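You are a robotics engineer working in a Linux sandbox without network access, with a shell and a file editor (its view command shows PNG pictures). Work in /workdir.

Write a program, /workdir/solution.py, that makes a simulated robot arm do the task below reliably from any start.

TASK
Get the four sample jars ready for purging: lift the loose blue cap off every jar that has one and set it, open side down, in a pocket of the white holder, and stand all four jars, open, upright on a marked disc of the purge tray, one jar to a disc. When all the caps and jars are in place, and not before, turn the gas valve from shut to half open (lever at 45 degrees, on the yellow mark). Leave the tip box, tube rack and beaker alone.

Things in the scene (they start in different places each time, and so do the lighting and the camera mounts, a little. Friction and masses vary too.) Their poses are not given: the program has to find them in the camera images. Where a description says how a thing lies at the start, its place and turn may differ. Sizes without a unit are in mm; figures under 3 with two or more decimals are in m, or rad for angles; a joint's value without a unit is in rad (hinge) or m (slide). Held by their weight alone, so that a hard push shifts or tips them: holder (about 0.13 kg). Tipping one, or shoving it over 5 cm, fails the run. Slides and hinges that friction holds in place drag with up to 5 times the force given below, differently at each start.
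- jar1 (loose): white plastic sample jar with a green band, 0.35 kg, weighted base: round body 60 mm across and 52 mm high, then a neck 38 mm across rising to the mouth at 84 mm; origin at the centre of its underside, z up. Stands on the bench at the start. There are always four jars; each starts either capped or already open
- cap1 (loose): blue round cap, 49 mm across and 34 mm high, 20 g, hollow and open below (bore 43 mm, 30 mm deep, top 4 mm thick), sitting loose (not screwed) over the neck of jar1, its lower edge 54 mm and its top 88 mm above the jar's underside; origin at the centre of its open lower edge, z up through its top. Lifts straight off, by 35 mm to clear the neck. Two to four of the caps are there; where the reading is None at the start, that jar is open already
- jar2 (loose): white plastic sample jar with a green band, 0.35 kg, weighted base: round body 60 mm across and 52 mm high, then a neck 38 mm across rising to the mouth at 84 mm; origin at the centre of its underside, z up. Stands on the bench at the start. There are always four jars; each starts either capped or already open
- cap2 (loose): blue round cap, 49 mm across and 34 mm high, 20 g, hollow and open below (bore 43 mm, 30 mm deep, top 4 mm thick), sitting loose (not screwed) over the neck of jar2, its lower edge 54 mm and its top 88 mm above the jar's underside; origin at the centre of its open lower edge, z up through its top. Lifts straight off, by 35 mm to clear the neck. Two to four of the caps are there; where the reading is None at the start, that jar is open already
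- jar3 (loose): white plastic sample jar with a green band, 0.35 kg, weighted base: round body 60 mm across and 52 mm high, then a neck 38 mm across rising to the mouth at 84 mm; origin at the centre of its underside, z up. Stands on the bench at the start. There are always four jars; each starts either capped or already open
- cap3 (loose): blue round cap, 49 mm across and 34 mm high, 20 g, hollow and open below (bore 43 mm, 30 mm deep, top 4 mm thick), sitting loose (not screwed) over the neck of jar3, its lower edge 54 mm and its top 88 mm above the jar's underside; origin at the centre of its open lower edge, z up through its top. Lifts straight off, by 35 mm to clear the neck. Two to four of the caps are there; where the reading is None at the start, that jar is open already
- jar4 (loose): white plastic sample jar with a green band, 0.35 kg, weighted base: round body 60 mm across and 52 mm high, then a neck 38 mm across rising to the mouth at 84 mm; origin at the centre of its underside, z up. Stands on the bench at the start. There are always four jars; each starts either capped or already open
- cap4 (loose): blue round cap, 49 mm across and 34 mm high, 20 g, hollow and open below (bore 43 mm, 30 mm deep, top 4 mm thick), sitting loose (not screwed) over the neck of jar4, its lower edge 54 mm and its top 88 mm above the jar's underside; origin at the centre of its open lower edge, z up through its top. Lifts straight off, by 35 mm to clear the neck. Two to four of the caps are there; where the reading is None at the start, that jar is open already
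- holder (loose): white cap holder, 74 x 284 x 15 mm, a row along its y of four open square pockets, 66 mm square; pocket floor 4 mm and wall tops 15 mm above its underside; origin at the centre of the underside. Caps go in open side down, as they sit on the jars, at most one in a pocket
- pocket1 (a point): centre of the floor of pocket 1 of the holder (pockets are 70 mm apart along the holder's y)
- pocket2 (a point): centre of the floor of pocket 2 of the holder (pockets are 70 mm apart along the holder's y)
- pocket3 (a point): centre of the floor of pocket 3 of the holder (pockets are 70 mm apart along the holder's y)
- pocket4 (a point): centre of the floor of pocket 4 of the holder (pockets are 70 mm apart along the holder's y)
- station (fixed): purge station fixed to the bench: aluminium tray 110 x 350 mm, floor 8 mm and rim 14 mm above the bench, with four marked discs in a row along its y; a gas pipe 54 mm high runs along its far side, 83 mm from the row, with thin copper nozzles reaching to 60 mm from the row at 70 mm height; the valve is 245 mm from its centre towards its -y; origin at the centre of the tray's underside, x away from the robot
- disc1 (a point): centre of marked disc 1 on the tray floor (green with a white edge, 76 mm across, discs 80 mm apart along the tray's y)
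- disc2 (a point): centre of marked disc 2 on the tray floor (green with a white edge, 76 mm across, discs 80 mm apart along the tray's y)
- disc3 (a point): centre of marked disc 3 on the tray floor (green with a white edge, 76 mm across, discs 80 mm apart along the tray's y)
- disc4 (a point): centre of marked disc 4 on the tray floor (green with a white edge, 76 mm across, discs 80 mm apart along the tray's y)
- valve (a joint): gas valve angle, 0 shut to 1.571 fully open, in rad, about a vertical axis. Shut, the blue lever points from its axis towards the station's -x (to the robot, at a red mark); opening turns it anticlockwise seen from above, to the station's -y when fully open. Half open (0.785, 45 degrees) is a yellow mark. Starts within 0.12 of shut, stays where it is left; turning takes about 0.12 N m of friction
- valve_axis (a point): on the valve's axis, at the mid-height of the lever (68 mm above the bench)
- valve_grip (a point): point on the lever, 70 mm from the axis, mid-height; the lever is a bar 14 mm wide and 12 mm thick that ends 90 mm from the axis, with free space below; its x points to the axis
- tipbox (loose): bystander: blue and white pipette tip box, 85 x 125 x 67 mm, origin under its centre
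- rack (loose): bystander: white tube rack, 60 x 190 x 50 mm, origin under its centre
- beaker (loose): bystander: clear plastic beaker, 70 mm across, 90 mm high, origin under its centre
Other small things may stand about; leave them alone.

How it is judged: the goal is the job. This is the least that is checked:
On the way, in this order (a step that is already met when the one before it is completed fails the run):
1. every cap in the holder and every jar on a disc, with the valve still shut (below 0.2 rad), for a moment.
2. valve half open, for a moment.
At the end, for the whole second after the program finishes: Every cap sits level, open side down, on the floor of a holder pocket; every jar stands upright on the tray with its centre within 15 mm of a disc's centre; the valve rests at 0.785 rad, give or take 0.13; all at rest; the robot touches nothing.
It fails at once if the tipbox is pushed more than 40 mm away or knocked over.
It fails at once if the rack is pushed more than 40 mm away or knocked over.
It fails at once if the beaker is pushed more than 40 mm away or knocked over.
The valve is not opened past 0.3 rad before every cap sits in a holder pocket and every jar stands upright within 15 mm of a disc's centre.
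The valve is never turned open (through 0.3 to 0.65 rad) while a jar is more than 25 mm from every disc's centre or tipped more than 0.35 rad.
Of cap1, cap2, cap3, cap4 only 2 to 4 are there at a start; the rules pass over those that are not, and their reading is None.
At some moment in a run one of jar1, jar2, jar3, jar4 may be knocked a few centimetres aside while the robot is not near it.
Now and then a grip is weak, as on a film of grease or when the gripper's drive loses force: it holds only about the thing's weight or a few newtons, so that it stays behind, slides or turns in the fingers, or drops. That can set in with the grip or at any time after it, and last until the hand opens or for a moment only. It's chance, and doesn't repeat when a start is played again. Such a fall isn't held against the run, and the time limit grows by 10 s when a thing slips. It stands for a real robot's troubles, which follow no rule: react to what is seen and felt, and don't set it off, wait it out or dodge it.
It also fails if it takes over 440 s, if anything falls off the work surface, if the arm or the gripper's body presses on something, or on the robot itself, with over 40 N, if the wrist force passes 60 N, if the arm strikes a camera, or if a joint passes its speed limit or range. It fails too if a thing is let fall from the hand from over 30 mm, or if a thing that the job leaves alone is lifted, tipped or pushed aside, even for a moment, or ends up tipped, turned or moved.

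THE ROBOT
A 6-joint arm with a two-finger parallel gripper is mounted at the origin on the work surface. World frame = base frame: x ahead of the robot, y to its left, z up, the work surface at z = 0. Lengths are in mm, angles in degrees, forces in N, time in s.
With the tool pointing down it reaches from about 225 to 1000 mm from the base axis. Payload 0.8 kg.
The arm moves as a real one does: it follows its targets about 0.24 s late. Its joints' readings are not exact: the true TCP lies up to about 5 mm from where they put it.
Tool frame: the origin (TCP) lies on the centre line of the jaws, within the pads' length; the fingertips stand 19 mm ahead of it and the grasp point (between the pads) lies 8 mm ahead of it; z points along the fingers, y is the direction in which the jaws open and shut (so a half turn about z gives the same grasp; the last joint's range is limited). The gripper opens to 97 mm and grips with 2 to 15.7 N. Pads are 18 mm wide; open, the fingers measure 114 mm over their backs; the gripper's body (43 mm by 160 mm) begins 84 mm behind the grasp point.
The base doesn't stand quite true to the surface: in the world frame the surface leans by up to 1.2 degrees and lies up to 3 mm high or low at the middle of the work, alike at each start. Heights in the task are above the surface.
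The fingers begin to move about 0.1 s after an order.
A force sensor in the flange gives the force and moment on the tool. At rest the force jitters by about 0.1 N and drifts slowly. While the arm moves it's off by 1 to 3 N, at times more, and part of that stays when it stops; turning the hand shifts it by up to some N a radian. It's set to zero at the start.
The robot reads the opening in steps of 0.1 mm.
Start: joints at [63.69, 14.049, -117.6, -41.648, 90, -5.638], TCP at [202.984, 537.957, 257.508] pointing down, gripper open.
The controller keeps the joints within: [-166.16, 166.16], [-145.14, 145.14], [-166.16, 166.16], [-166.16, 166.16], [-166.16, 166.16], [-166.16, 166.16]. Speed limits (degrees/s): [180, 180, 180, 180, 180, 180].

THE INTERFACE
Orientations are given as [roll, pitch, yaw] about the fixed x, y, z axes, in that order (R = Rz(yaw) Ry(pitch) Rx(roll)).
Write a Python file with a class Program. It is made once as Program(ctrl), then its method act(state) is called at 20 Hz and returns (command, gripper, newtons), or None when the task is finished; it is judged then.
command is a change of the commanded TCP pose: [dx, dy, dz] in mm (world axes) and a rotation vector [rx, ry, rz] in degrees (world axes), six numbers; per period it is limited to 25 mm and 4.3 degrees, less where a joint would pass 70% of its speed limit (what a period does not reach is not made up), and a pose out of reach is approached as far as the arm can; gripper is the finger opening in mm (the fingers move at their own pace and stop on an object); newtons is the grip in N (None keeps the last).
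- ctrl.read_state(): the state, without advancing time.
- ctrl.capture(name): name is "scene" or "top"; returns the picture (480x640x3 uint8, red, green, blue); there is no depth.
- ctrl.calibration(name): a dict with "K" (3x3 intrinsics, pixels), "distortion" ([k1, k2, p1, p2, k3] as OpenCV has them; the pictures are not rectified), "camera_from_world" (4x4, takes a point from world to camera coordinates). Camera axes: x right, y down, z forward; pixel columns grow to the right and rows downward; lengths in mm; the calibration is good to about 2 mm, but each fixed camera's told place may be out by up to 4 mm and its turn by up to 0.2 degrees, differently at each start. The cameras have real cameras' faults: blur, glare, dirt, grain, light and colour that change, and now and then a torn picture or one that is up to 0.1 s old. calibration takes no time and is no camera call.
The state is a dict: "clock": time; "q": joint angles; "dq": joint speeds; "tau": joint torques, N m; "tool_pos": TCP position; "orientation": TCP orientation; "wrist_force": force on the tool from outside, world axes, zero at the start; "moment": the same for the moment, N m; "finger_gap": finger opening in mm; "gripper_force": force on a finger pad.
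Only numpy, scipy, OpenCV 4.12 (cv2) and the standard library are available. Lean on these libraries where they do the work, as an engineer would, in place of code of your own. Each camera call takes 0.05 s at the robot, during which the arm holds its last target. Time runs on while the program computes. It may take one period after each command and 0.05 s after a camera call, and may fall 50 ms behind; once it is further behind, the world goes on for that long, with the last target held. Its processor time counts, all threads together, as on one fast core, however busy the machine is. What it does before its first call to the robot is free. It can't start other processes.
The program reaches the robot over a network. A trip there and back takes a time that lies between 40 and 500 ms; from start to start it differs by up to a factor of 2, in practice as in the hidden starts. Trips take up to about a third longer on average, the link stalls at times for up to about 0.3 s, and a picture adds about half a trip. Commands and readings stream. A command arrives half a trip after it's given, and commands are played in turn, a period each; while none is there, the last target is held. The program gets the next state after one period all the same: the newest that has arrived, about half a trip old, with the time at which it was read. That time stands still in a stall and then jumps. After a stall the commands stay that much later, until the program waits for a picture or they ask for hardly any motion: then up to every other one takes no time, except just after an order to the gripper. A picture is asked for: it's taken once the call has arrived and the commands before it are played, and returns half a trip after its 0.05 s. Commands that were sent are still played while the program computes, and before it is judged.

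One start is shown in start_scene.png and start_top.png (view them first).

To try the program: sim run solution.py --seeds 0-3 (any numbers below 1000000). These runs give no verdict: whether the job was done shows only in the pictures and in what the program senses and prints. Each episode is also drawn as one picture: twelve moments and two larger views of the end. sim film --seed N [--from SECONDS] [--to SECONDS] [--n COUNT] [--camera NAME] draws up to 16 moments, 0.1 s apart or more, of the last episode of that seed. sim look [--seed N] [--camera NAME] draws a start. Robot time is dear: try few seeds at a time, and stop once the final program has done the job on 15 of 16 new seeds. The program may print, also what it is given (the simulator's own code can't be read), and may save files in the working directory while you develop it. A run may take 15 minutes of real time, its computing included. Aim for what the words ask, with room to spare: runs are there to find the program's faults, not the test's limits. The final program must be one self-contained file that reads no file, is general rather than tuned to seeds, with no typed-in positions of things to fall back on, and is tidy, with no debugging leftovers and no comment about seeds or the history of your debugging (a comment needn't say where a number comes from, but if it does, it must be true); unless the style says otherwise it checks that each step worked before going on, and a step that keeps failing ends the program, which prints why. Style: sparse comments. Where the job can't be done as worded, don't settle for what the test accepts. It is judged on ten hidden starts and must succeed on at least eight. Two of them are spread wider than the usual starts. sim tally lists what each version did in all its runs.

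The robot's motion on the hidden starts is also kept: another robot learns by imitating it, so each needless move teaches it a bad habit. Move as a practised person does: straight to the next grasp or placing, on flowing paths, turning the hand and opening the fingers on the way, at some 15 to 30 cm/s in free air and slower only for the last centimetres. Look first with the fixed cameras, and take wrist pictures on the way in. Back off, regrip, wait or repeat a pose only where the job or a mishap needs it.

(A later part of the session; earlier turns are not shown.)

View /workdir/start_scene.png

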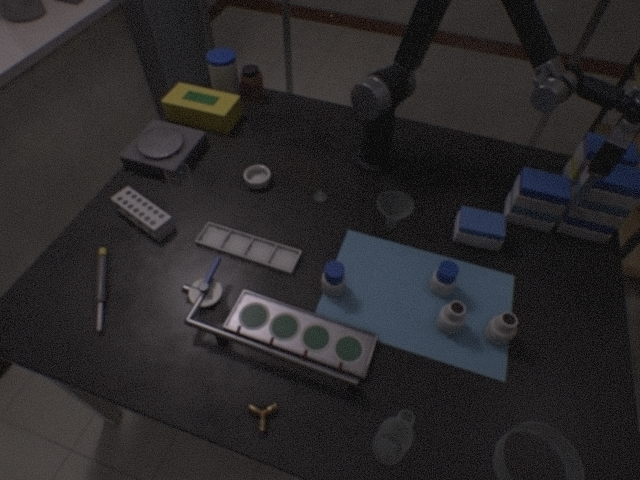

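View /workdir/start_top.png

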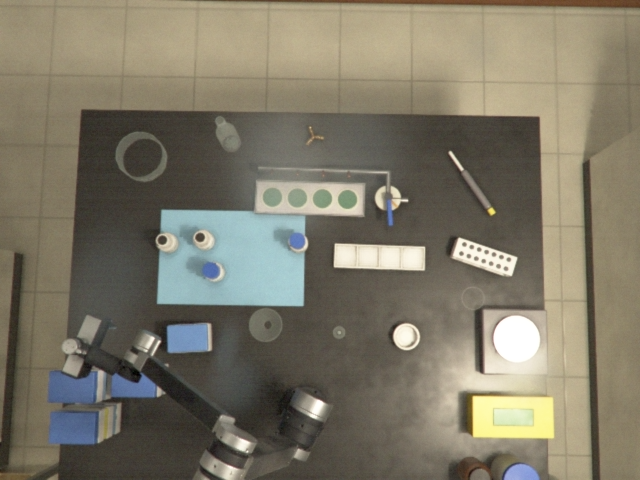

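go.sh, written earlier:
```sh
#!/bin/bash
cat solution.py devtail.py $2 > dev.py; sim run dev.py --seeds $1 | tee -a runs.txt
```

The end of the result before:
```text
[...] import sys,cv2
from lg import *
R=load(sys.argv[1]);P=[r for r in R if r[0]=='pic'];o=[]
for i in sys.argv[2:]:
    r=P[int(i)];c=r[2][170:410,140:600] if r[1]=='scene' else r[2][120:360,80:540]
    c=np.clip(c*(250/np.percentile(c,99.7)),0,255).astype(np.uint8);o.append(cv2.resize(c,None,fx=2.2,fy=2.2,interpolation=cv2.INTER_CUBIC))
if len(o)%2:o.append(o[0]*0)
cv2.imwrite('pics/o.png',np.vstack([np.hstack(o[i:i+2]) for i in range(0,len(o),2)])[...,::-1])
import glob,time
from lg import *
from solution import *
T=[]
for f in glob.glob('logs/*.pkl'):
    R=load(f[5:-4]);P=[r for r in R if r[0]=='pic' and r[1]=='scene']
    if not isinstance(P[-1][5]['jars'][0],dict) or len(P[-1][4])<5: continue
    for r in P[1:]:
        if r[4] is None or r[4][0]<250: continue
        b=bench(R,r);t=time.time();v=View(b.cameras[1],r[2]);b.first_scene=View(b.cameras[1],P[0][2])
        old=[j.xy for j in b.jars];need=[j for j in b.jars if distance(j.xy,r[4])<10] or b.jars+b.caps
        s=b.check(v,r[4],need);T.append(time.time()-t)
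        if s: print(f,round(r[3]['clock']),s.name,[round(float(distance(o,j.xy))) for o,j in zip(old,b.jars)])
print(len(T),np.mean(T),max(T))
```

```bash
cd /workdir && cat lg.py; ./go.sh 1010,1015
```

```text
import pickle,sys,numpy as np
np.set_printoptions(precision=1,suppress=True,linewidth=200)
def load(k):
    R=[];f=open(f'logs/{k}.pkl','rb')
    while True:
        try:R.append(pickle.load(f))
        except Exception: return R
def bench(R,rec):
    import solution as S
    cal=R[0][1];b=S.Bench(S.Camera(cal['top']),S.Camera(cal['scene']));B=rec[5]
    for c,(P,pl) in zip(b.cameras,B['P']):c.P,c.place=P,pl
    b.station,b.holder,b.tip_box,b.valve_angle=B['station'],B['holder'],B['box'],B['valve']
    b.jars=[S.Jar(**j) for j in B['jars']];b.caps=[S.Cap(**c) for c in B['caps']]
    b.cap_count=B["n"];return b
if __name__=='__main__':
    import solution as S
    R=load(sys.argv[1]);a=S.Arm();t0,t1=map(float,sys.argv[2:4]);n=int(sys.argv[4]) if len(sys.argv)>4 else 1
    for i,r in enumerate(R):
        if r[0]=='st' and t0<=r[1]['clock']<=t1 and i%n==0:
            a.state=s=r[1];k=np.array([1,1,1,57.3,57.3])
            print('%.2f'%s['clock'],r[2]*k,(a.measured*k)[:4],s['wrist_force'],r[3],'%.1f %.1f'%(s['finger_gap'],s['gripper_force']))
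        if r[0]=='pic' and t0<=r[3]['clock']<=t1: print('PIC',r[1],r[3]['clock'])
seed 1010: stopped at 82.06 s: the force at the wrist passed 60 N (82.06 s, 0.62 s of it while the program computed)
  peaks (forces smoothed over 0.04 s; joint_speed as a share of its limit): {'wrist_N': 61.71, 'joint_speed': 0.32}
  printed:
    key 673002
    16.6 s: a jar slipped
    34.9 s: a jar has moved
    42.1 s: a jar has moved
    42.1 s: a jar has moved
    42.1 s: a jar has moved
    47.7 s: a jar slipped
    48.3 s: a jar has moved
    50.8 s: a jar or a cap is not where it should be
    67.0 s: a jar has moved
seed 1015: ran (107.98 s, 0.83 s of it while the program computed)
  peaks (forces smoothed over 0.04 s; joint_speed as a share of its limit): {'wrist_N': 10.71, 'joint_speed': 0.31}
  printed:
    key 527613
    48.2 s: a jar or a cap is not where it should be
    69.4 s: a jar has moved
    73.1 s: a jar slipped
    73.6 s: a jar has moved
    77.7 s: a jar slipped
    83.1 s: a jar has moved
    86.6 s: a jar slipped
    Done: caps in the holder, jars on the discs, valve half open.
    t 105.4333
seed 1010 drawn, picture: /workdir/pics/film_108_1010.png
seed 1015 drawn, picture: /workdir/pics/film_108_1015.png
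2 run
```

```bash
cd /workdir && python3 an.py 673002 527613
```

```text
== 673002
s 4.8 0 [366. 205.] C0.89(-2,-1) hC0.80(-1,-1) C0.83(1,-2) C0.73(0,0)
s 14.2 1 [369. 207.] C0.88(-4,-0) hJ0.76(0,-0) C0.74(2,-0) C0.76(1,0) p0.71(-2,0)
s 18.3 1 [369. 207.] C0.85(-2,-1) hJ0.85(-2,-0) C0.79(3,0) C0.77(0,1) p0.72(-2,1)
s 26.0 1 [507. 297.] C0.89(-1,-2) D0.24(1,-1) hC0.78(3,0) hC0.52(7,9) p0.73(-3,1)
s 35.7 1 [507. 297.] C0.83(-0,-0) D-0.08(-0,1) hJ0.85(-2,-1) hC0.47(8,10) p0.69(-2,0) p0.56(-3,1)
s 36.4 1 [507. 297.] C0.87(-1,-2) J0.40(-0,0) hJ0.85(0,-0) hC-0.00(6,-1) p0.69(-4,-1) p0.60(-2,2)
s 42.8 1 [524. -77.] C0.85(-0,0) hJ0.20(1,0) hD0.77(-1,1) C0.74(2,-1) p0.72(-0,0) hp0.57(-1,2)
s 43.4 1 [524. -77.] C0.83(0,-2) hJ0.32(-1,-5) hD0.76(-1,1) C0.77(3,-1) p0.70(-1,1) hp0.58(-3,2)
s 44.0 1 [524. -77.] C0.86(-1,0) hJ0.34(0,-1) hD0.79(-1,1) C0.75(1,-1) p0.70(-2,0) hp0.55(-3,2)
s 44.6 1 [524. -77.] C0.76(2,0) hJ0.58(-0,0) hD0.76(-1,1) C0.75(2,-1) p0.73(-2,1) hp0.55(-3,1)
s 49.0 1 [ 304. -237.] C0.85(-5,-1) hJ0.21(3,1) D0.80(-0,1) C0.72(1,-0) p0.71(-0,1) p0.56(-2,1)
s 49.6 1 [ 304. -237.] C0.86(-5,-0) hJ0.07(-5,7) D0.79(-0,1) C0.78(1,0) p0.69(-2,0) p0.56(-3,1)
s 51.5 1 [ 304. -237.] C0.86(-5,-1) J-0.02(-11,-4) D0.74(-1,1) C0.75(1,-1) p0.73(-2,1) p0.56(-3,2)
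t 55.6 1 [203. 538.] C0.96(-4,-0) J0.00(6,-1) D0.87(-2,1) C0.95(-1,0) p0.95(-1,-0) p0.95(-1,0)
s 56.3 1 [203. 538.] C0.87(-4,-1) J0.02(-8,-2) D0.75(-1,1) C0.79(0,-0) p0.71(-2,1) p0.58(-1,2)
s 60.2 1 [523. -77.] C0.84(-0,-0) C0.78(0,-2) hD0.78(-1,1) hJ0.36(2,0) p0.71(-0,0) hp0.59(-3,2)
s 67.7 1 [607. 296.] hC0.80(1,-1) hC0.78(1,-1) D0.75(-1,1) D0.23(0,-1) p0.72(-2,0) p0.57(-3,2)
s 68.4 1 [607. 296.] hC0.77(0,-0) hC0.75(0,-1) D0.74(-1,1) J0.40(-1,-0) p0.71(-2,0) p0.58(-3,2)
s 77.7 1 [607. 296.] hJ0.86(-2,-1) hC0.74(0,-0) D0.72(-1,1) J0.38(0,1) p0.72(-2,1) p0.52(-3,0) p0.57(-4,1)
== 527613
s 5.2 0 [448.  79.] hC0.68(1,1) C0.58(-0,0) J0.65(0,0) J0.35(-1,0)
s 12.5 1 [450.  80.] hJ0.61(-3,0) C0.58(-2,0) J0.64(0,-0) J0.35(-1,0) p0.80(-3,2)
s 20.3 1 [549. 225.] D0.48(1,0) C0.57(-1,-1) J0.65(-0,0) hJ0.33(-1,0) p0.82(-3,2)
s 29.7 1 [600. 393.] D0.58(0,1) hC-0.11(2,-9) hJ0.62(0,0) D0.81(1,0) p0.82(-3,1)
s 37.8 1 [494. 380.] D0.53(0,1) hC0.56(-0,0) D0.84(1,0) D0.81(1,0) p0.85(-5,2)
s 47.0 1 [494. 380.] D0.54(1,-3) hJ0.10(-3,0) D-0.06(6,-6) D-0.17(12,-5) p0.82(-4,1) p0.81(-4,2)
s 48.7 1 [494. 380.] D0.55(1,-3) J0.12(-3,0) D-0.05(3,-5) J0.72(0,0) p0.76(-3,1) p0.79(-2,2)
t 51.3 1 [203. 538.] D0.90(-1,-5) J0.88(-3,-0) J0.89(-1,-1) J0.90(-1,-1) p0.96(-2,-0) p0.96(-2,0)
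s 51.8 1 [203. 538.] D0.61(0,-3) J0.11(-3,-1) J0.86(0,-0) J0.74(0,0) p0.80(-3,2) p0.80(-2,2)
s 55.8 1 [644. -75.] hJ0.83(1,1) hJ0.70(0,1) hD0.37(1,-3) J0.14(-1,0) hp0.03(-15,4) hp0.02(15,10)
s 62.1 1 [ 649. -141.] hD0.85(2,0) hJ0.68(1,1) hD0.37(1,-3) J0.13(-1,0) hp0.11(-6,4) hp0.21(-4,4)
s 70.0 1 [491. 379.] D0.85(2,0) D0.80(0,0) D0.54(0,-3) hJ0.10(-1,1) p0.81(-4,1) p0.81(-4,-0)
s 70.5 1 [491. 379.] D0.87(2,0) D0.83(0,0) D0.54(0,-3) hJ0.25(3,-4) p0.82(-5,1) p0.81(-4,2)
s 74.2 1 [362. 381.] D0.87(2,0) D0.82(0,1) D0.53(1,-3) hJ-0.23(-0,4) p0.79(-2,1) p0.77(-2,3)
s 74.8 1 [362. 381.] D0.87(2,0) D0.81(0,0) D0.53(0,-3) J0.41(0,0) p0.85(-6,-0) p0.83(-2,1)
t 80.6 1 [203. 538.] D0.87(1,-0) D0.87(-1,-0) D0.89(-1,-5) J0.88(1,-1) p0.95(-2,-1) p0.96(-2,0)
s 81.2 1 [203. 538.] D0.86(2,0) D0.82(0,0) D0.58(1,-3) J0.10(1,-1) p0.79(-3,1) p0.81(-2,2)
s 83.8 1 [491. 379.] D0.86(2,0) D0.81(-0,0) D0.55(1,-3) hJ0.11(-1,0) p0.80(-2,1) p0.82(-4,1)
s 84.4 1 [491. 379.] D0.86(2,0) D0.82(-0,0) D0.55(1,-3) hJ0.35(1,0) p0.82(-2,2) p0.81(-4,1)
t 89.4 1 [203. 538.] D0.88(1,-1) D0.87(-1,0) D0.89(-1,-5) J0.06(0,-2) p0.96(-2,0) p0.95(-2,-0)
s 90.0 1 [203. 538.] D0.86(2,0) D0.82(-0,0) D0.58(1,-3) J0.35(0,0) p0.80(-3,2) p0.82(-4,1)
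s 92.6 1 [491. 379.] D0.87(2,0) D0.79(-0,0) D0.54(0,-3) hJ0.11(-2,0) p0.82(-3,2) p0.79(-3,2)
s 101.6 1 [ 559. -321.] D0.86(2,0) D0.81(0,1) D0.60(1,-3) D0.81(1,0) p0.75(-4,1) p0.82(-4,2)
s 106.0 1 [ 576. -369.] D0.86(2,0) D0.83(-0,1) D0.61(1,-3) D0.81(1,0) p0.78(-3,2) p0.83(-3,2) valve 0.79/0.748
t 106.5 1 [ 576. -369.] D0.88(1,-1) D0.87(-1,-0) D0.89(-1,-5) D0.87(0,-1) p0.95(-2,-1) p0.93(-2,-0) valve 0.05/0.800
```

```bash
cd /workdir && python3 pic.py 673002 0 1 5 6 7 15 && cp pics/o.png pics/a.png && python3 pic.py 527613 0 1 6 7 8 9 && cp pics/o.png pics/b.png
```

View /workdir/pics/a.png

View /workdir/pics/b.png

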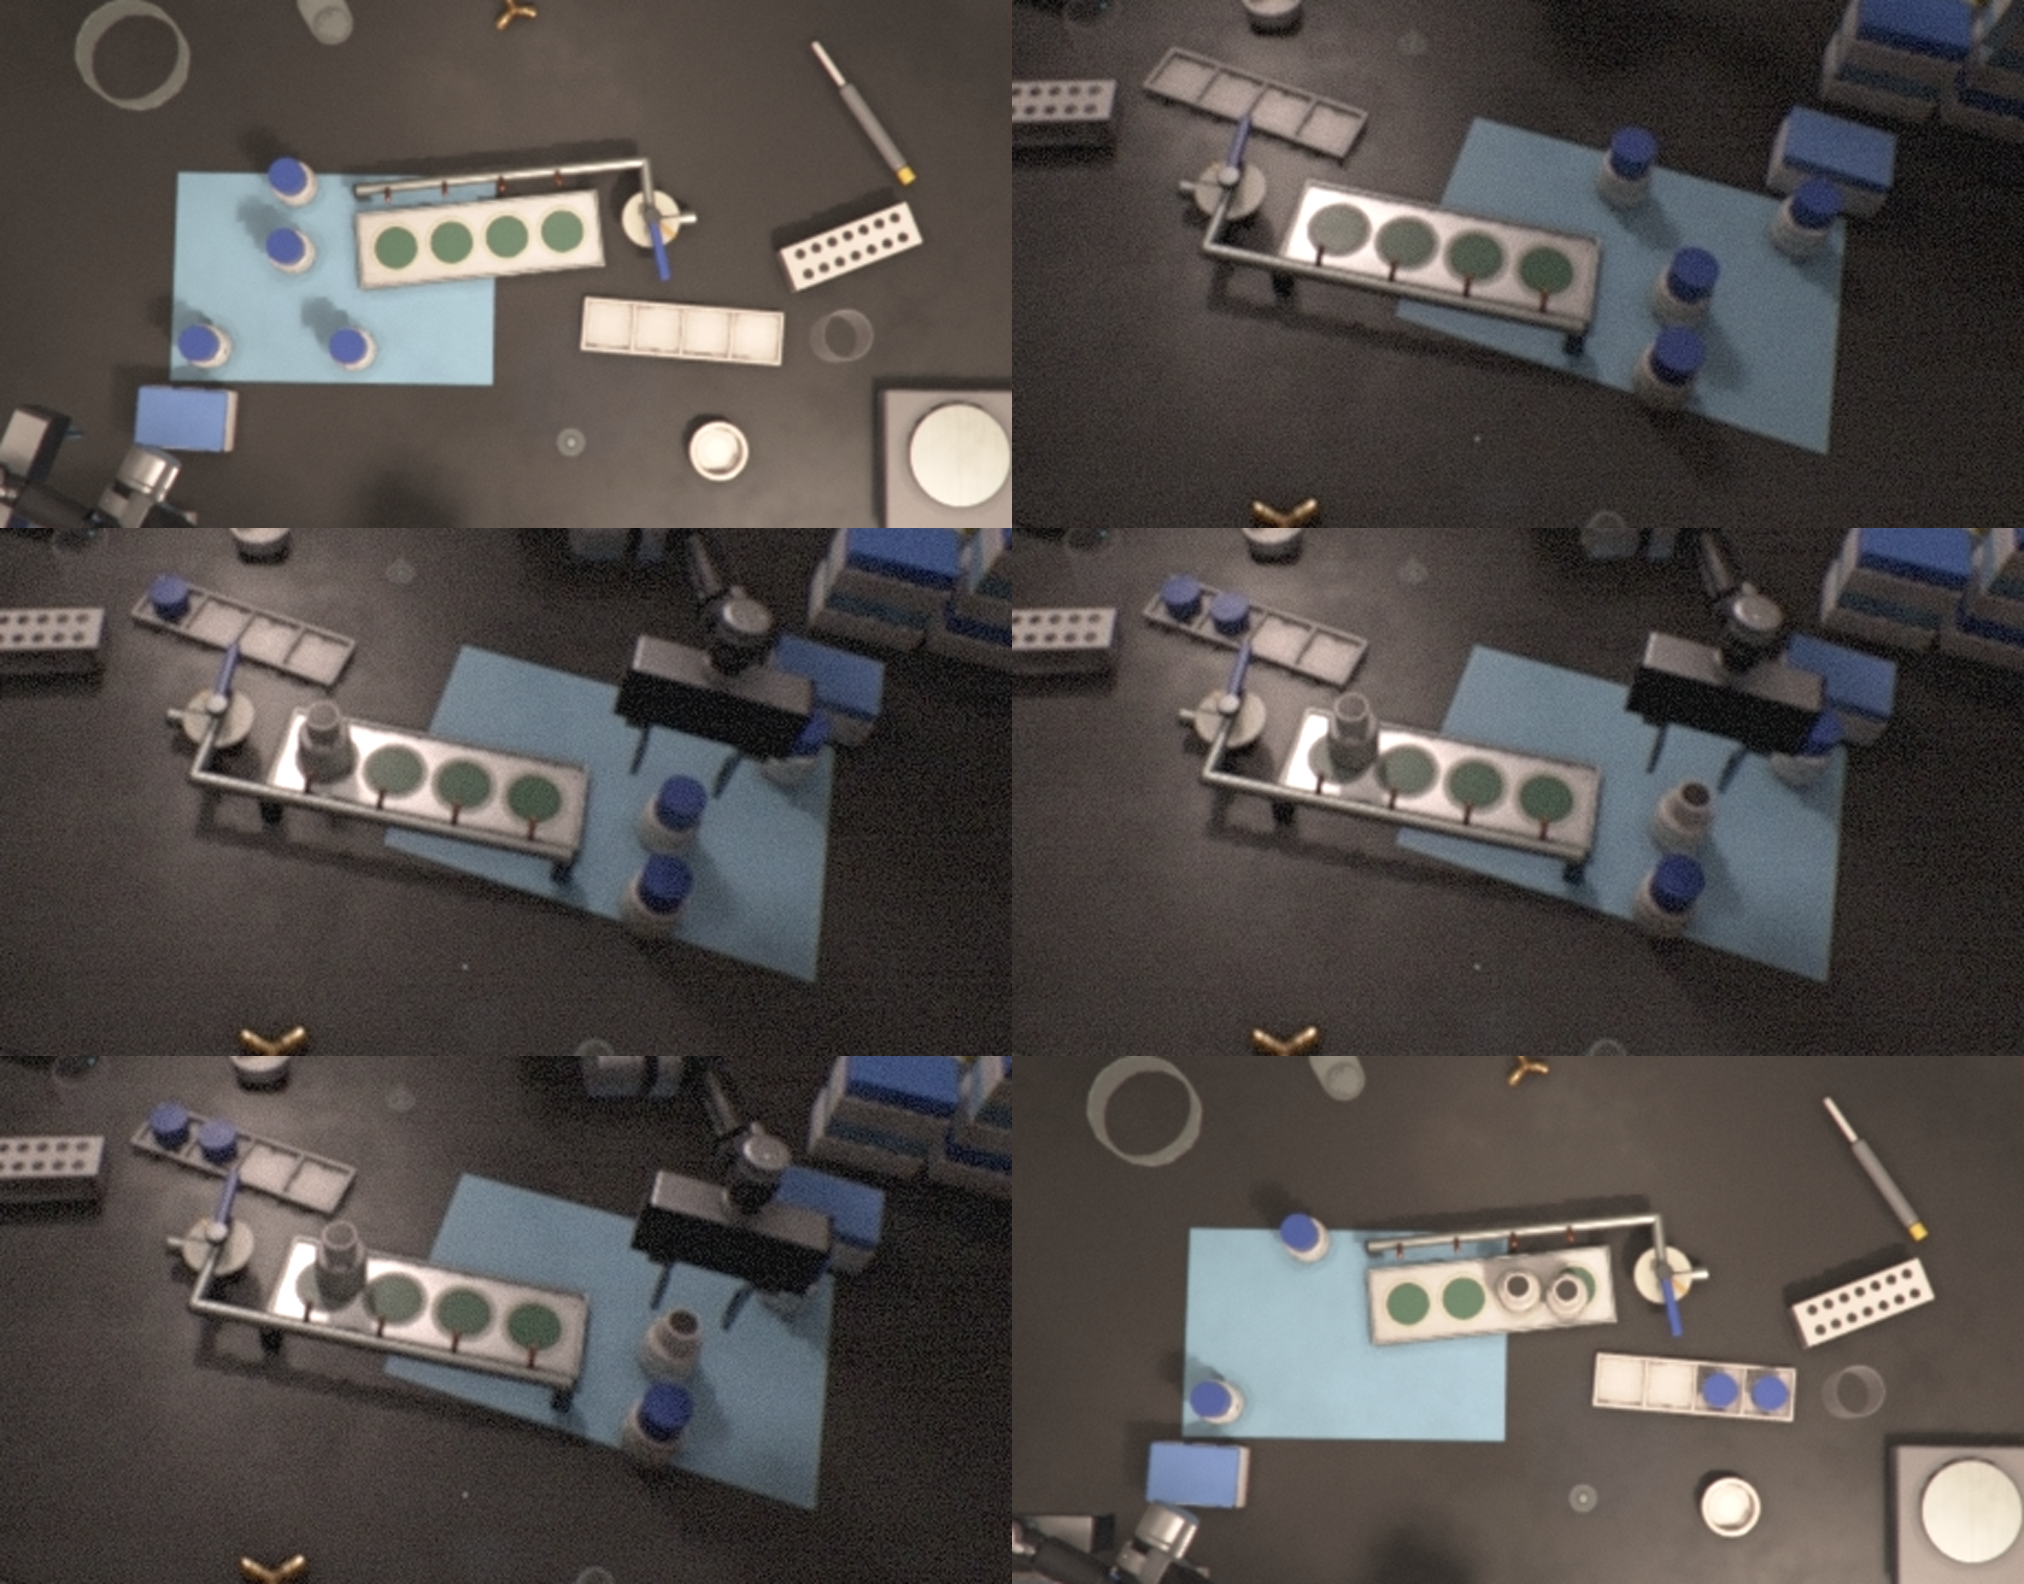

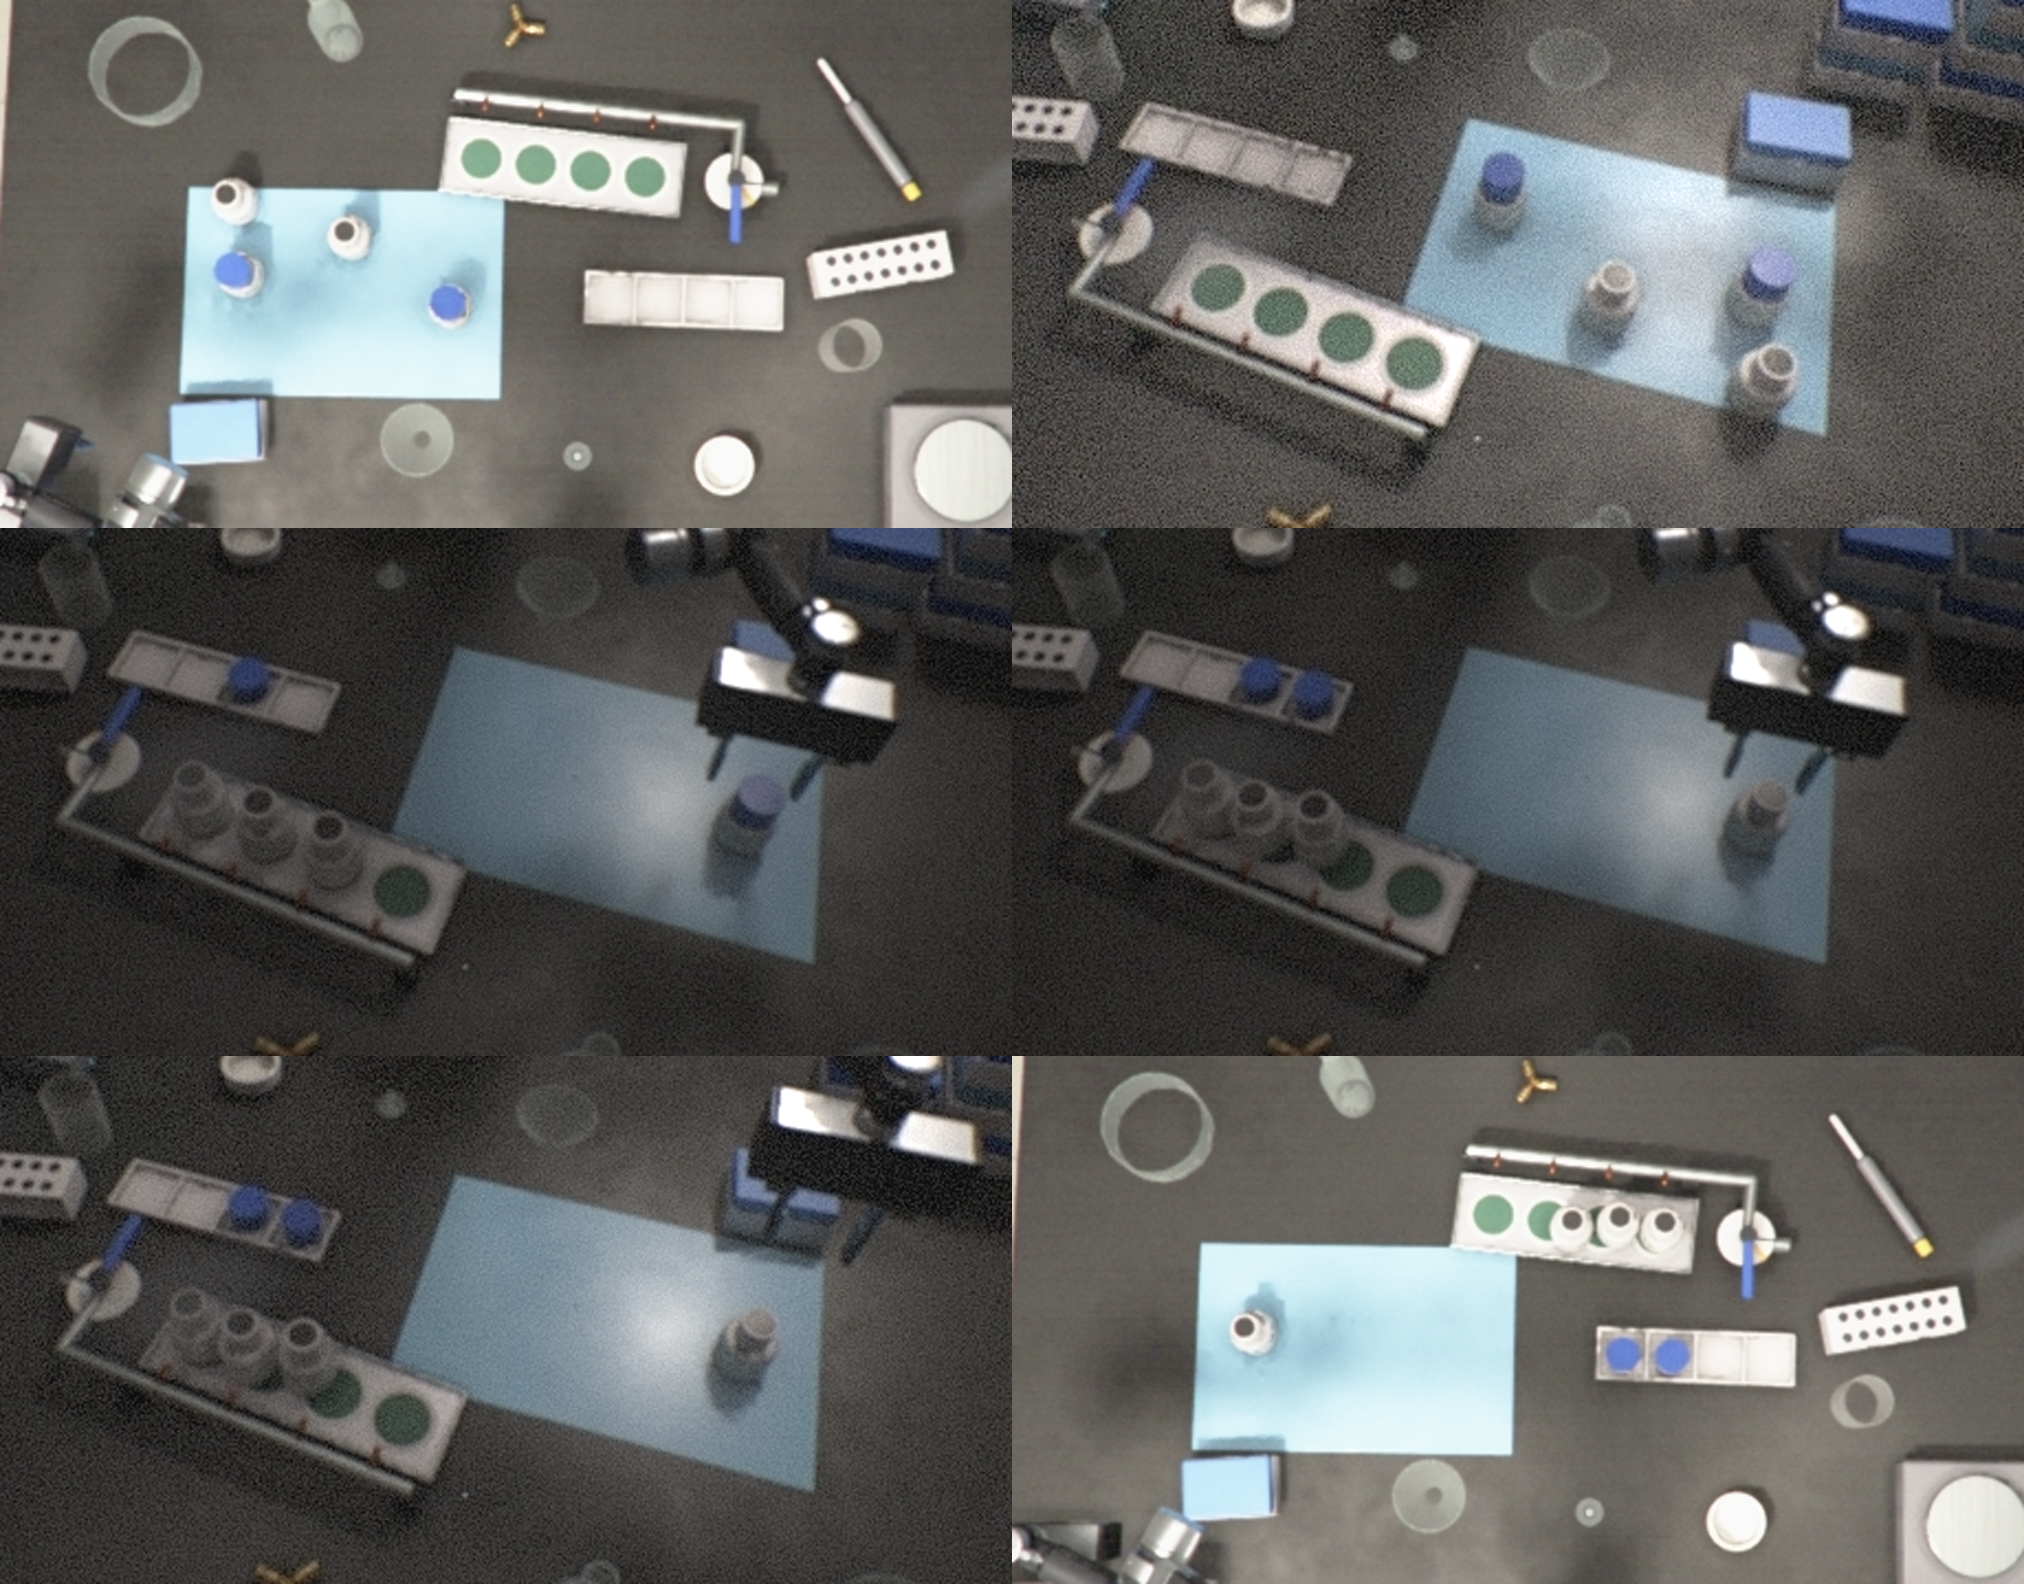

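```bash
cd /workdir && cat > t12.py <<'E'
import glob
from lg import *
from solution import *
true=[];false=[];strue=[]
for f in sorted(glob.glob('logs/*.pkl')):
    R=load(f[5:-4]);P=[r for r in R if r[0]=='pic']
    if len(P)<4 or not P[-1][5]['jars'] or not isinstance(P[-1][5]['jars'][0],dict) or P[-1][4] is None or len(P[-1][4])<5: continue
    for r in P[2:]:
        if r[4] is None or not r[5]['jars']: continue
        try: b=bench(R,r)
        except Exception as e: continue
        if r[1]=='scene':
            v=View(b.cameras[1],r[2])
            for j in b.jars:
                if distance(j.xy,r[4])<10: strue.append(v.find(j.shape,around(j.xy,8,2))[0])
            continue
        v=View(b.cameras[0],r[2]);v0=View(b.cameras[0],P[0][2])
        true+=[v.find(j.shape,around(j.xy,8,2))[0] for j in b.jars]
        poses=grid(np.arange(200,880,4.),np.arange(-480,620,4.),[0])
        poses=poses[distance(poses[:,None],[j.xy for j in b.jars+b.caps]).min(1)>52]
        for sh in (MOUTH,CAP.raised(54)):
            n=v.score(sh,poses)-np.maximum(v0.score(sh,poses),0)
            s,p=v.find(sh,poses[[np.argmax(n)]]);false.append((round(float(s),2),sh.cue,f[5:-4],round(r[3]['clock']),p[:2].round().tolist()))
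print(len(true),np.sort(true)[:60].round(2).tolist())
print(len(false),*sorted(false)[::-1][:20],sep='\n')
print(len(strue),np.sort(strue)[:50].round(2).tolist())
print(b.cameras[0].place,b.cameras[1].place)
E
python3 t12.py
```

```text
116 [-0.07999999821186066, -0.05000000074505806, -0.05000000074505806, 0.0, 0.05999999865889549, 0.7099999785423279, 0.7300000190734863, 0.75, 0.75, 0.7599999904632568, 0.7799999713897705, 0.7900000214576721, 0.800000011920929, 0.8100000023841858, 0.8100000023841858, 0.8100000023841858, 0.8399999737739563, 0.8399999737739563, 0.8500000238418579, 0.8500000238418579, 0.8500000238418579, 0.8500000238418579, 0.8500000238418579, 0.8500000238418579, 0.8500000238418579, 0.8500000238418579, 0.8500000238418579, 0.8500000238418579, 0.8600000143051147, 0.8600000143051147, 0.8700000047683716, 0.8700000047683716, 0.8700000047683716, 0.8700000047683716, 0.8700000047683716, 0.8700000047683716, 0.8700000047683716, 0.8700000047683716, 0.8799999952316284, 0.8799999952316284, 0.8799999952316284, 0.8799999952316284, 0.8799999952316284, 0.8799999952316284, 0.8799999952316284, 0.8799999952316284, 0.8799999952316284, 0.8899999856948853, 0.8899999856948853, 0.8899999856948853, 0.8899999856948853, 0.8899999856948853, 0.8899999856948853, 0.8899999856948853, 0.8899999856948853, 0.8899999856948853, 0.8899999856948853, 0.8999999761581421, 0.8999999761581421, 0.8999999761581421]
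58
(0.93, 'blue', '539412', 21, [520.0, 13.0])
(0.93, 'blue', '278613', 59, [423.0, -250.0])
(0.93, 'blue', '278613', 14, [422.0, -310.0])
(0.88, 'dark', '673002', 56, [524.0, -77.0])
(0.6, 'dark', '527613', 107, [470.0, -303.0])
(0.56, 'dark', '539412', 82, [200.0, 556.0])
(0.5, 'dark', '292045', 77, [565.0, -368.0])
(0.5, 'dark', '278613', 71, [207.0, 552.0])
(0.49, 'dark', '574455', 75, [403.0, -368.0])
(0.49, 'dark', '574455', 75, [403.0, -370.0])
(0.48, 'dark', '539412', 66, [197.0, 550.0])
(0.48, 'dark', '278613', 97, [200.0, 555.0])
(0.47, 'dark', '539412', 80, [200.0, 544.0])
(0.46, 'dark', '539412', 40, [201.0, 548.0])
(0.42, 'dark', '539412', 21, [193.0, 550.0])
(0.42, 'dark', '481895', 83, [310.0, -442.0])
(0.42, 'dark', '329798', 86, [616.0, -360.0])
(0.41, 'dark', '656513', 64, [343.0, -446.0])
(0.41, 'dark', '656513', 64, [321.0, -448.0])
(0.4, 'dark', '527613', 81, [206.0, 553.0])
87 [-0.23000000417232513, 0.10000000149011612, 0.10000000149011612, 0.10999999940395355, 0.10999999940395355, 0.11999999731779099, 0.20000000298023224, 0.20999999344348907, 0.2800000011920929, 0.28999999165534973, 0.3199999928474426, 0.33000001311302185, 0.3499999940395355, 0.36000001430511475, 0.36000001430511475, 0.36000001430511475, 0.36000001430511475, 0.36000001430511475, 0.41999998688697815, 0.4399999976158142, 0.46000000834465027, 0.5099999904632568, 0.5600000023841858, 0.6000000238418579, 0.6100000143051147, 0.6200000047683716, 0.6299999952316284, 0.6700000166893005, 0.6800000071525574, 0.6800000071525574, 0.6800000071525574, 0.6800000071525574, 0.6899999976158142, 0.699999988079071, 0.699999988079071, 0.699999988079071, 0.7099999785423279, 0.7200000286102295, 0.7300000190734863, 0.75, 0.75, 0.7599999904632568, 0.7599999904632568, 0.7699999809265137, 0.7699999809265137, 0.7699999809265137, 0.7699999809265137, 0.7699999809265137, 0.7799999713897705, 0.7799999713897705]
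[ 280.1  -33.  1933.3] [1082.4  178.1  917.3]
```

```bash
cd /workdir && python3 - <<'E'
s=open('solution.py').read()
def rep(a,b):
    global s
    assert s.count(a)==1,a
    s=s.replace(a,b)
rep("from enum import IntEnum\n","from enum import IntEnum\nfrom functools import cache\n")
rep("SEEN, FAINT, SURE = 0.2, 0.35, 0.55","SEEN, FAINT, SURE, CERTAIN = 0.2, 0.35, 0.55, 0.66")
rep("""        self.station = self.holder = self.tip_box = self.area = self.first_scene = None
""","""        self.station = self.holder = self.tip_box = self.area = None
        self.first_views = {}
""")
rep("self.first_scene = views[1]","self.first_views = {view.camera: view for view in views}")
a=s.index("        novelty = view.score(jar.shape");b=s.index("    def obstacles(")
s=s[:a]+'''        novelty = view.score(jar.shape, poses) - np.maximum(self.first_views[view.camera].score(jar.shape, poses), 0)
        score, pose = view.find(jar.shape, poses[[np.argmax(novelty)]])
        return (score if novelty.max() > SEEN else 0), pose[:2]

    def sight(self, view, jar, xy):
        """How well a jar shows at about this place, and where exactly."""
        score, pose = view.find(jar.shape, around(xy, 8, 2))
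        seen_at = pose[:2] + (jar.bias if jar.capped and view.camera is self.cameras[1] else 0)
        return (score if distance(seen_at, xy) < 10 else 0), seen_at

    def follow(self, views, jar, may_be_hidden):
        """Look for a jar where it should be, then nearby. The top camera settles what the scene view leaves open."""
        scene = views("scene")
        here, xy = self.sight(scene, jar, jar.xy)
        there, elsewhere = self.search_nearby(scene, jar) if here < SURE else (0, None)
        rival = there > max(SURE, here + 0.15)
        if not rival and may_be_hidden:
            return Seen.AS_BELIEVED
        if not rival and here > FAINT:
            jar.seen_at(xy)
            return Seen.AS_BELIEVED

        top = views("top")
        above, xy = self.sight(top, jar, jar.xy)
        if above > SURE:
            jar.seen_at(xy)
            jar.faint = here < FAINT and not may_be_hidden
            return Seen.AS_BELIEVED
        above, xy = self.search_nearby(top, jar)
        if above > CERTAIN or rival:
            view, xy = (top, xy) if above > CERTAIN else (scene, elsewhere)
            jar.move_to(xy, self.floor(xy))
            jar.xy = self.sight(view, jar, xy)[1]
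            jar.faint = self.sight(scene, jar, jar.xy)[0] < FAINT
            return Seen.MOVED
        return Seen.AS_BELIEVED if jar.faint or here > SEEN else Seen.MISSING

    def check(self, views, hand, needed):
        """Compare what is believed with pictures, which `views` takes on demand. The needed things must show."""
        seen = [Seen.AS_BELIEVED]
        for jar in self.jars:
            result = self.follow(views, jar, jar not in needed and self.hidden(hand, np.r_[jar.xy, 86]))
            if jar in needed or result == Seen.MOVED:
                seen.append(result)
        for cap in self.caps:
            if not (cap.checked or cap.loose) and (cap in needed or not self.hidden(hand, np.r_[cap.xy, 30])):
                fits = (views(name).find(CAP_IN_POCKET, around(cap.xy, 8, 2)) for name in ("scene", "top"))
                cap.checked = any(score > SEEN and np.abs(self.off_pocket(pose[:2])).max() < 8.5
                                  for score, pose in fits)
                seen.append(Seen.AS_BELIEVED if cap.checked else Seen.MISSING)
        return max(seen)

'''+s[b:]
rep('''        self.xy, self.base, self.lean, self.faint = xy, base, lean, False
''','''        self.xy, self.base, self.lean, self.faint = xy, base, lean, False

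    def seen_at(self, xy):
        if self.lean is None and (distance(xy, self.xy) > 4 or not self.capped):
            self.xy = xy
''')
a=s.index("    def look(self");b=s.index("    def serve(")
s=s[:a]+'''    def look(self, needed):
        """Check the bench until the pictures bring no surprise; stand aside if the hand hides a thing."""
        arm, bench = self.arm, self.bench
        calibrating, aside = not bench.hand_marks, False
        if calibrating:
            yield from arm.hold(0.45)
        for _ in range(5):
            views = cache(self.view)
            seen = bench.check(views, arm.pose, needed)
            arm.state = self.ctrl.read_state()
            if seen == Seen.AS_BELIEVED:
                if calibrating and np.linalg.norm((arm.measured - arm.pose)[:3]) < 3:
                    arm.pose = arm.measured
                    bench.calibrate_on_hand(views("scene"), arm.pose)
                return views("scene")
            if seen == Seen.MOVED:
                self.report("a jar has moved")
            elif aside:
                break
            else:
                self.report("standing aside for a clear view")
                calibrating, aside = False, True
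                homeward = (self.home - arm.pose)[:2] * min(1, 170 / max(distance(self.home, arm.pose), 1))
                yield from arm.move([arm.pose + (*homeward, 90, 0, 0)])
                yield from arm.hold(0.2)
        raise Mishap("a jar or a cap is not where it should be")

'''+s[b:]
rep("needs_survey=jar.lean is not None or bench.on_disc(jar))","needs_survey=jar.lean is not None or jar.faint or bench.on_disc(jar))")
open('solution.py','w').write(s)
E
awk 'length>120{print FILENAME": "FNR}' solution.py
cat > t11.py <<'E'
import glob,time
from lg import *
from solution import *
class Top(Exception):pass
n=0
for f in sorted(glob.glob('logs/*.pkl')):
    R=load(f[5:-4]);A=[r for r in R if r[0]=='pic'];P=[r for r in A if r[1]=='scene']
    if not P[-1][5]['jars'] or not isinstance(P[-1][5]['jars'][0],dict) or len(P[-1][4])<5: continue
    for r in P[1:]:
        if r[4] is None or r[4][0]<250: continue
        b=bench(R,r);v=View(b.cameras[1],r[2]);b.first_views={b.cameras[1]:View(b.cameras[1],P[0][2])};n+=1
        def views(name):
            if name=='top': raise Top
            return v
        need=[j for j in b.jars if distance(j.xy,r[4])<10] or b.jars+b.caps
        try: b.check(views,r[4],need)
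        except Top: print(f,round(r[3]['clock']),'top',[round(float(b.sight(v,j,j.xy)[0]),2) for j in b.jars])
print(n)
E
python3 t11.py; ./go.sh 1010,1015
```

```text
logs/329798.pkl 30 top [0.94, 0.0, 0.84, 0.57]
logs/481895.pkl 5 top [0.37, 0.37, 0.36, 0.31]
logs/481895.pkl 15 top [0.38, 0.33, 0.35, 0.3]
logs/481895.pkl 22 top [0.61, 0.0, 0.44, 0.32]
logs/481895.pkl 40 top [0.34, 0.29, 0.73, 0.0]
logs/481895.pkl 41 top [0.38, 0.28, 0.67, 0.54]
logs/481895.pkl 45 top [0.35, 0.34, 0.64, 0.46]
logs/527613.pkl 5 top [0.68, 0.58, 0.65, 0.35]
logs/527613.pkl 12 top [0.62, 0.58, 0.64, 0.35]
logs/527613.pkl 20 top [0.48, 0.57, 0.65, 0.33]
logs/527613.pkl 47 top [0.54, 0.1, -0.06, 0.0]
logs/527613.pkl 49 top [0.55, 0.12, -0.05, 0.72]
logs/527613.pkl 56 top [0.83, 0.7, 0.37, 0.14]
logs/527613.pkl 62 top [0.85, 0.68, 0.37, 0.13]
logs/527613.pkl 70 top [0.85, 0.8, 0.54, 0.1]
logs/527613.pkl 71 top [0.87, 0.83, 0.54, 0.25]
logs/527613.pkl 74 top [0.87, 0.82, 0.53, -0.23]
logs/527613.pkl 84 top [0.86, 0.81, 0.55, 0.11]
logs/527613.pkl 84 top [0.86, 0.82, 0.55, 0.35]
logs/527613.pkl 93 top [0.87, 0.79, 0.54, 0.11]
logs/574455.pkl 36 top [0.95, 0.0, 0.93, 0.9]
logs/673002.pkl 26 top [0.89, 0.24, 0.78, 0.0]
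logs/673002.pkl 36 top [0.83, -0.08, 0.85, 0.0]
logs/673002.pkl 43 top [0.85, 0.2, 0.77, 0.74]
logs/673002.pkl 43 top [0.83, 0.32, 0.76, 0.77]
logs/673002.pkl 44 top [0.86, 0.34, 0.79, 0.75]
logs/673002.pkl 49 top [0.85, 0.21, 0.8, 0.72]
logs/673002.pkl 50 top [0.86, 0.07, 0.79, 0.78]
logs/673002.pkl 51 top [0.86, 0.0, 0.74, 0.75]
logs/673002.pkl 68 top [0.8, 0.78, 0.75, 0.23]
111
seed 1010: ran (91.21 s, 0.46 s of it while the program computed)
  peaks (forces smoothed over 0.04 s; joint_speed as a share of its limit): {'wrist_N': 12.2, 'joint_speed': 0.23}
  printed:
    key 673002
    32.8 s: a jar has moved
    Done: caps in the holder, jars on the discs, valve half open.
    t 88.3833
seed 1015: ran (79.37 s, 0.48 s of it while the program computed)
  peaks (forces smoothed over 0.04 s; joint_speed as a share of its limit): {'wrist_N': 13.76, 'joint_speed': 0.31}
  printed:
    key 527613
    48.3 s: standing aside for a clear view
    Done: caps in the holder, jars on the discs, valve half open.
    t 76.775
seed 1010 drawn, picture: /workdir/pics/film_110_1010.png
seed 1015 drawn, picture: /workdir/pics/film_110_1015.png
2 run
```

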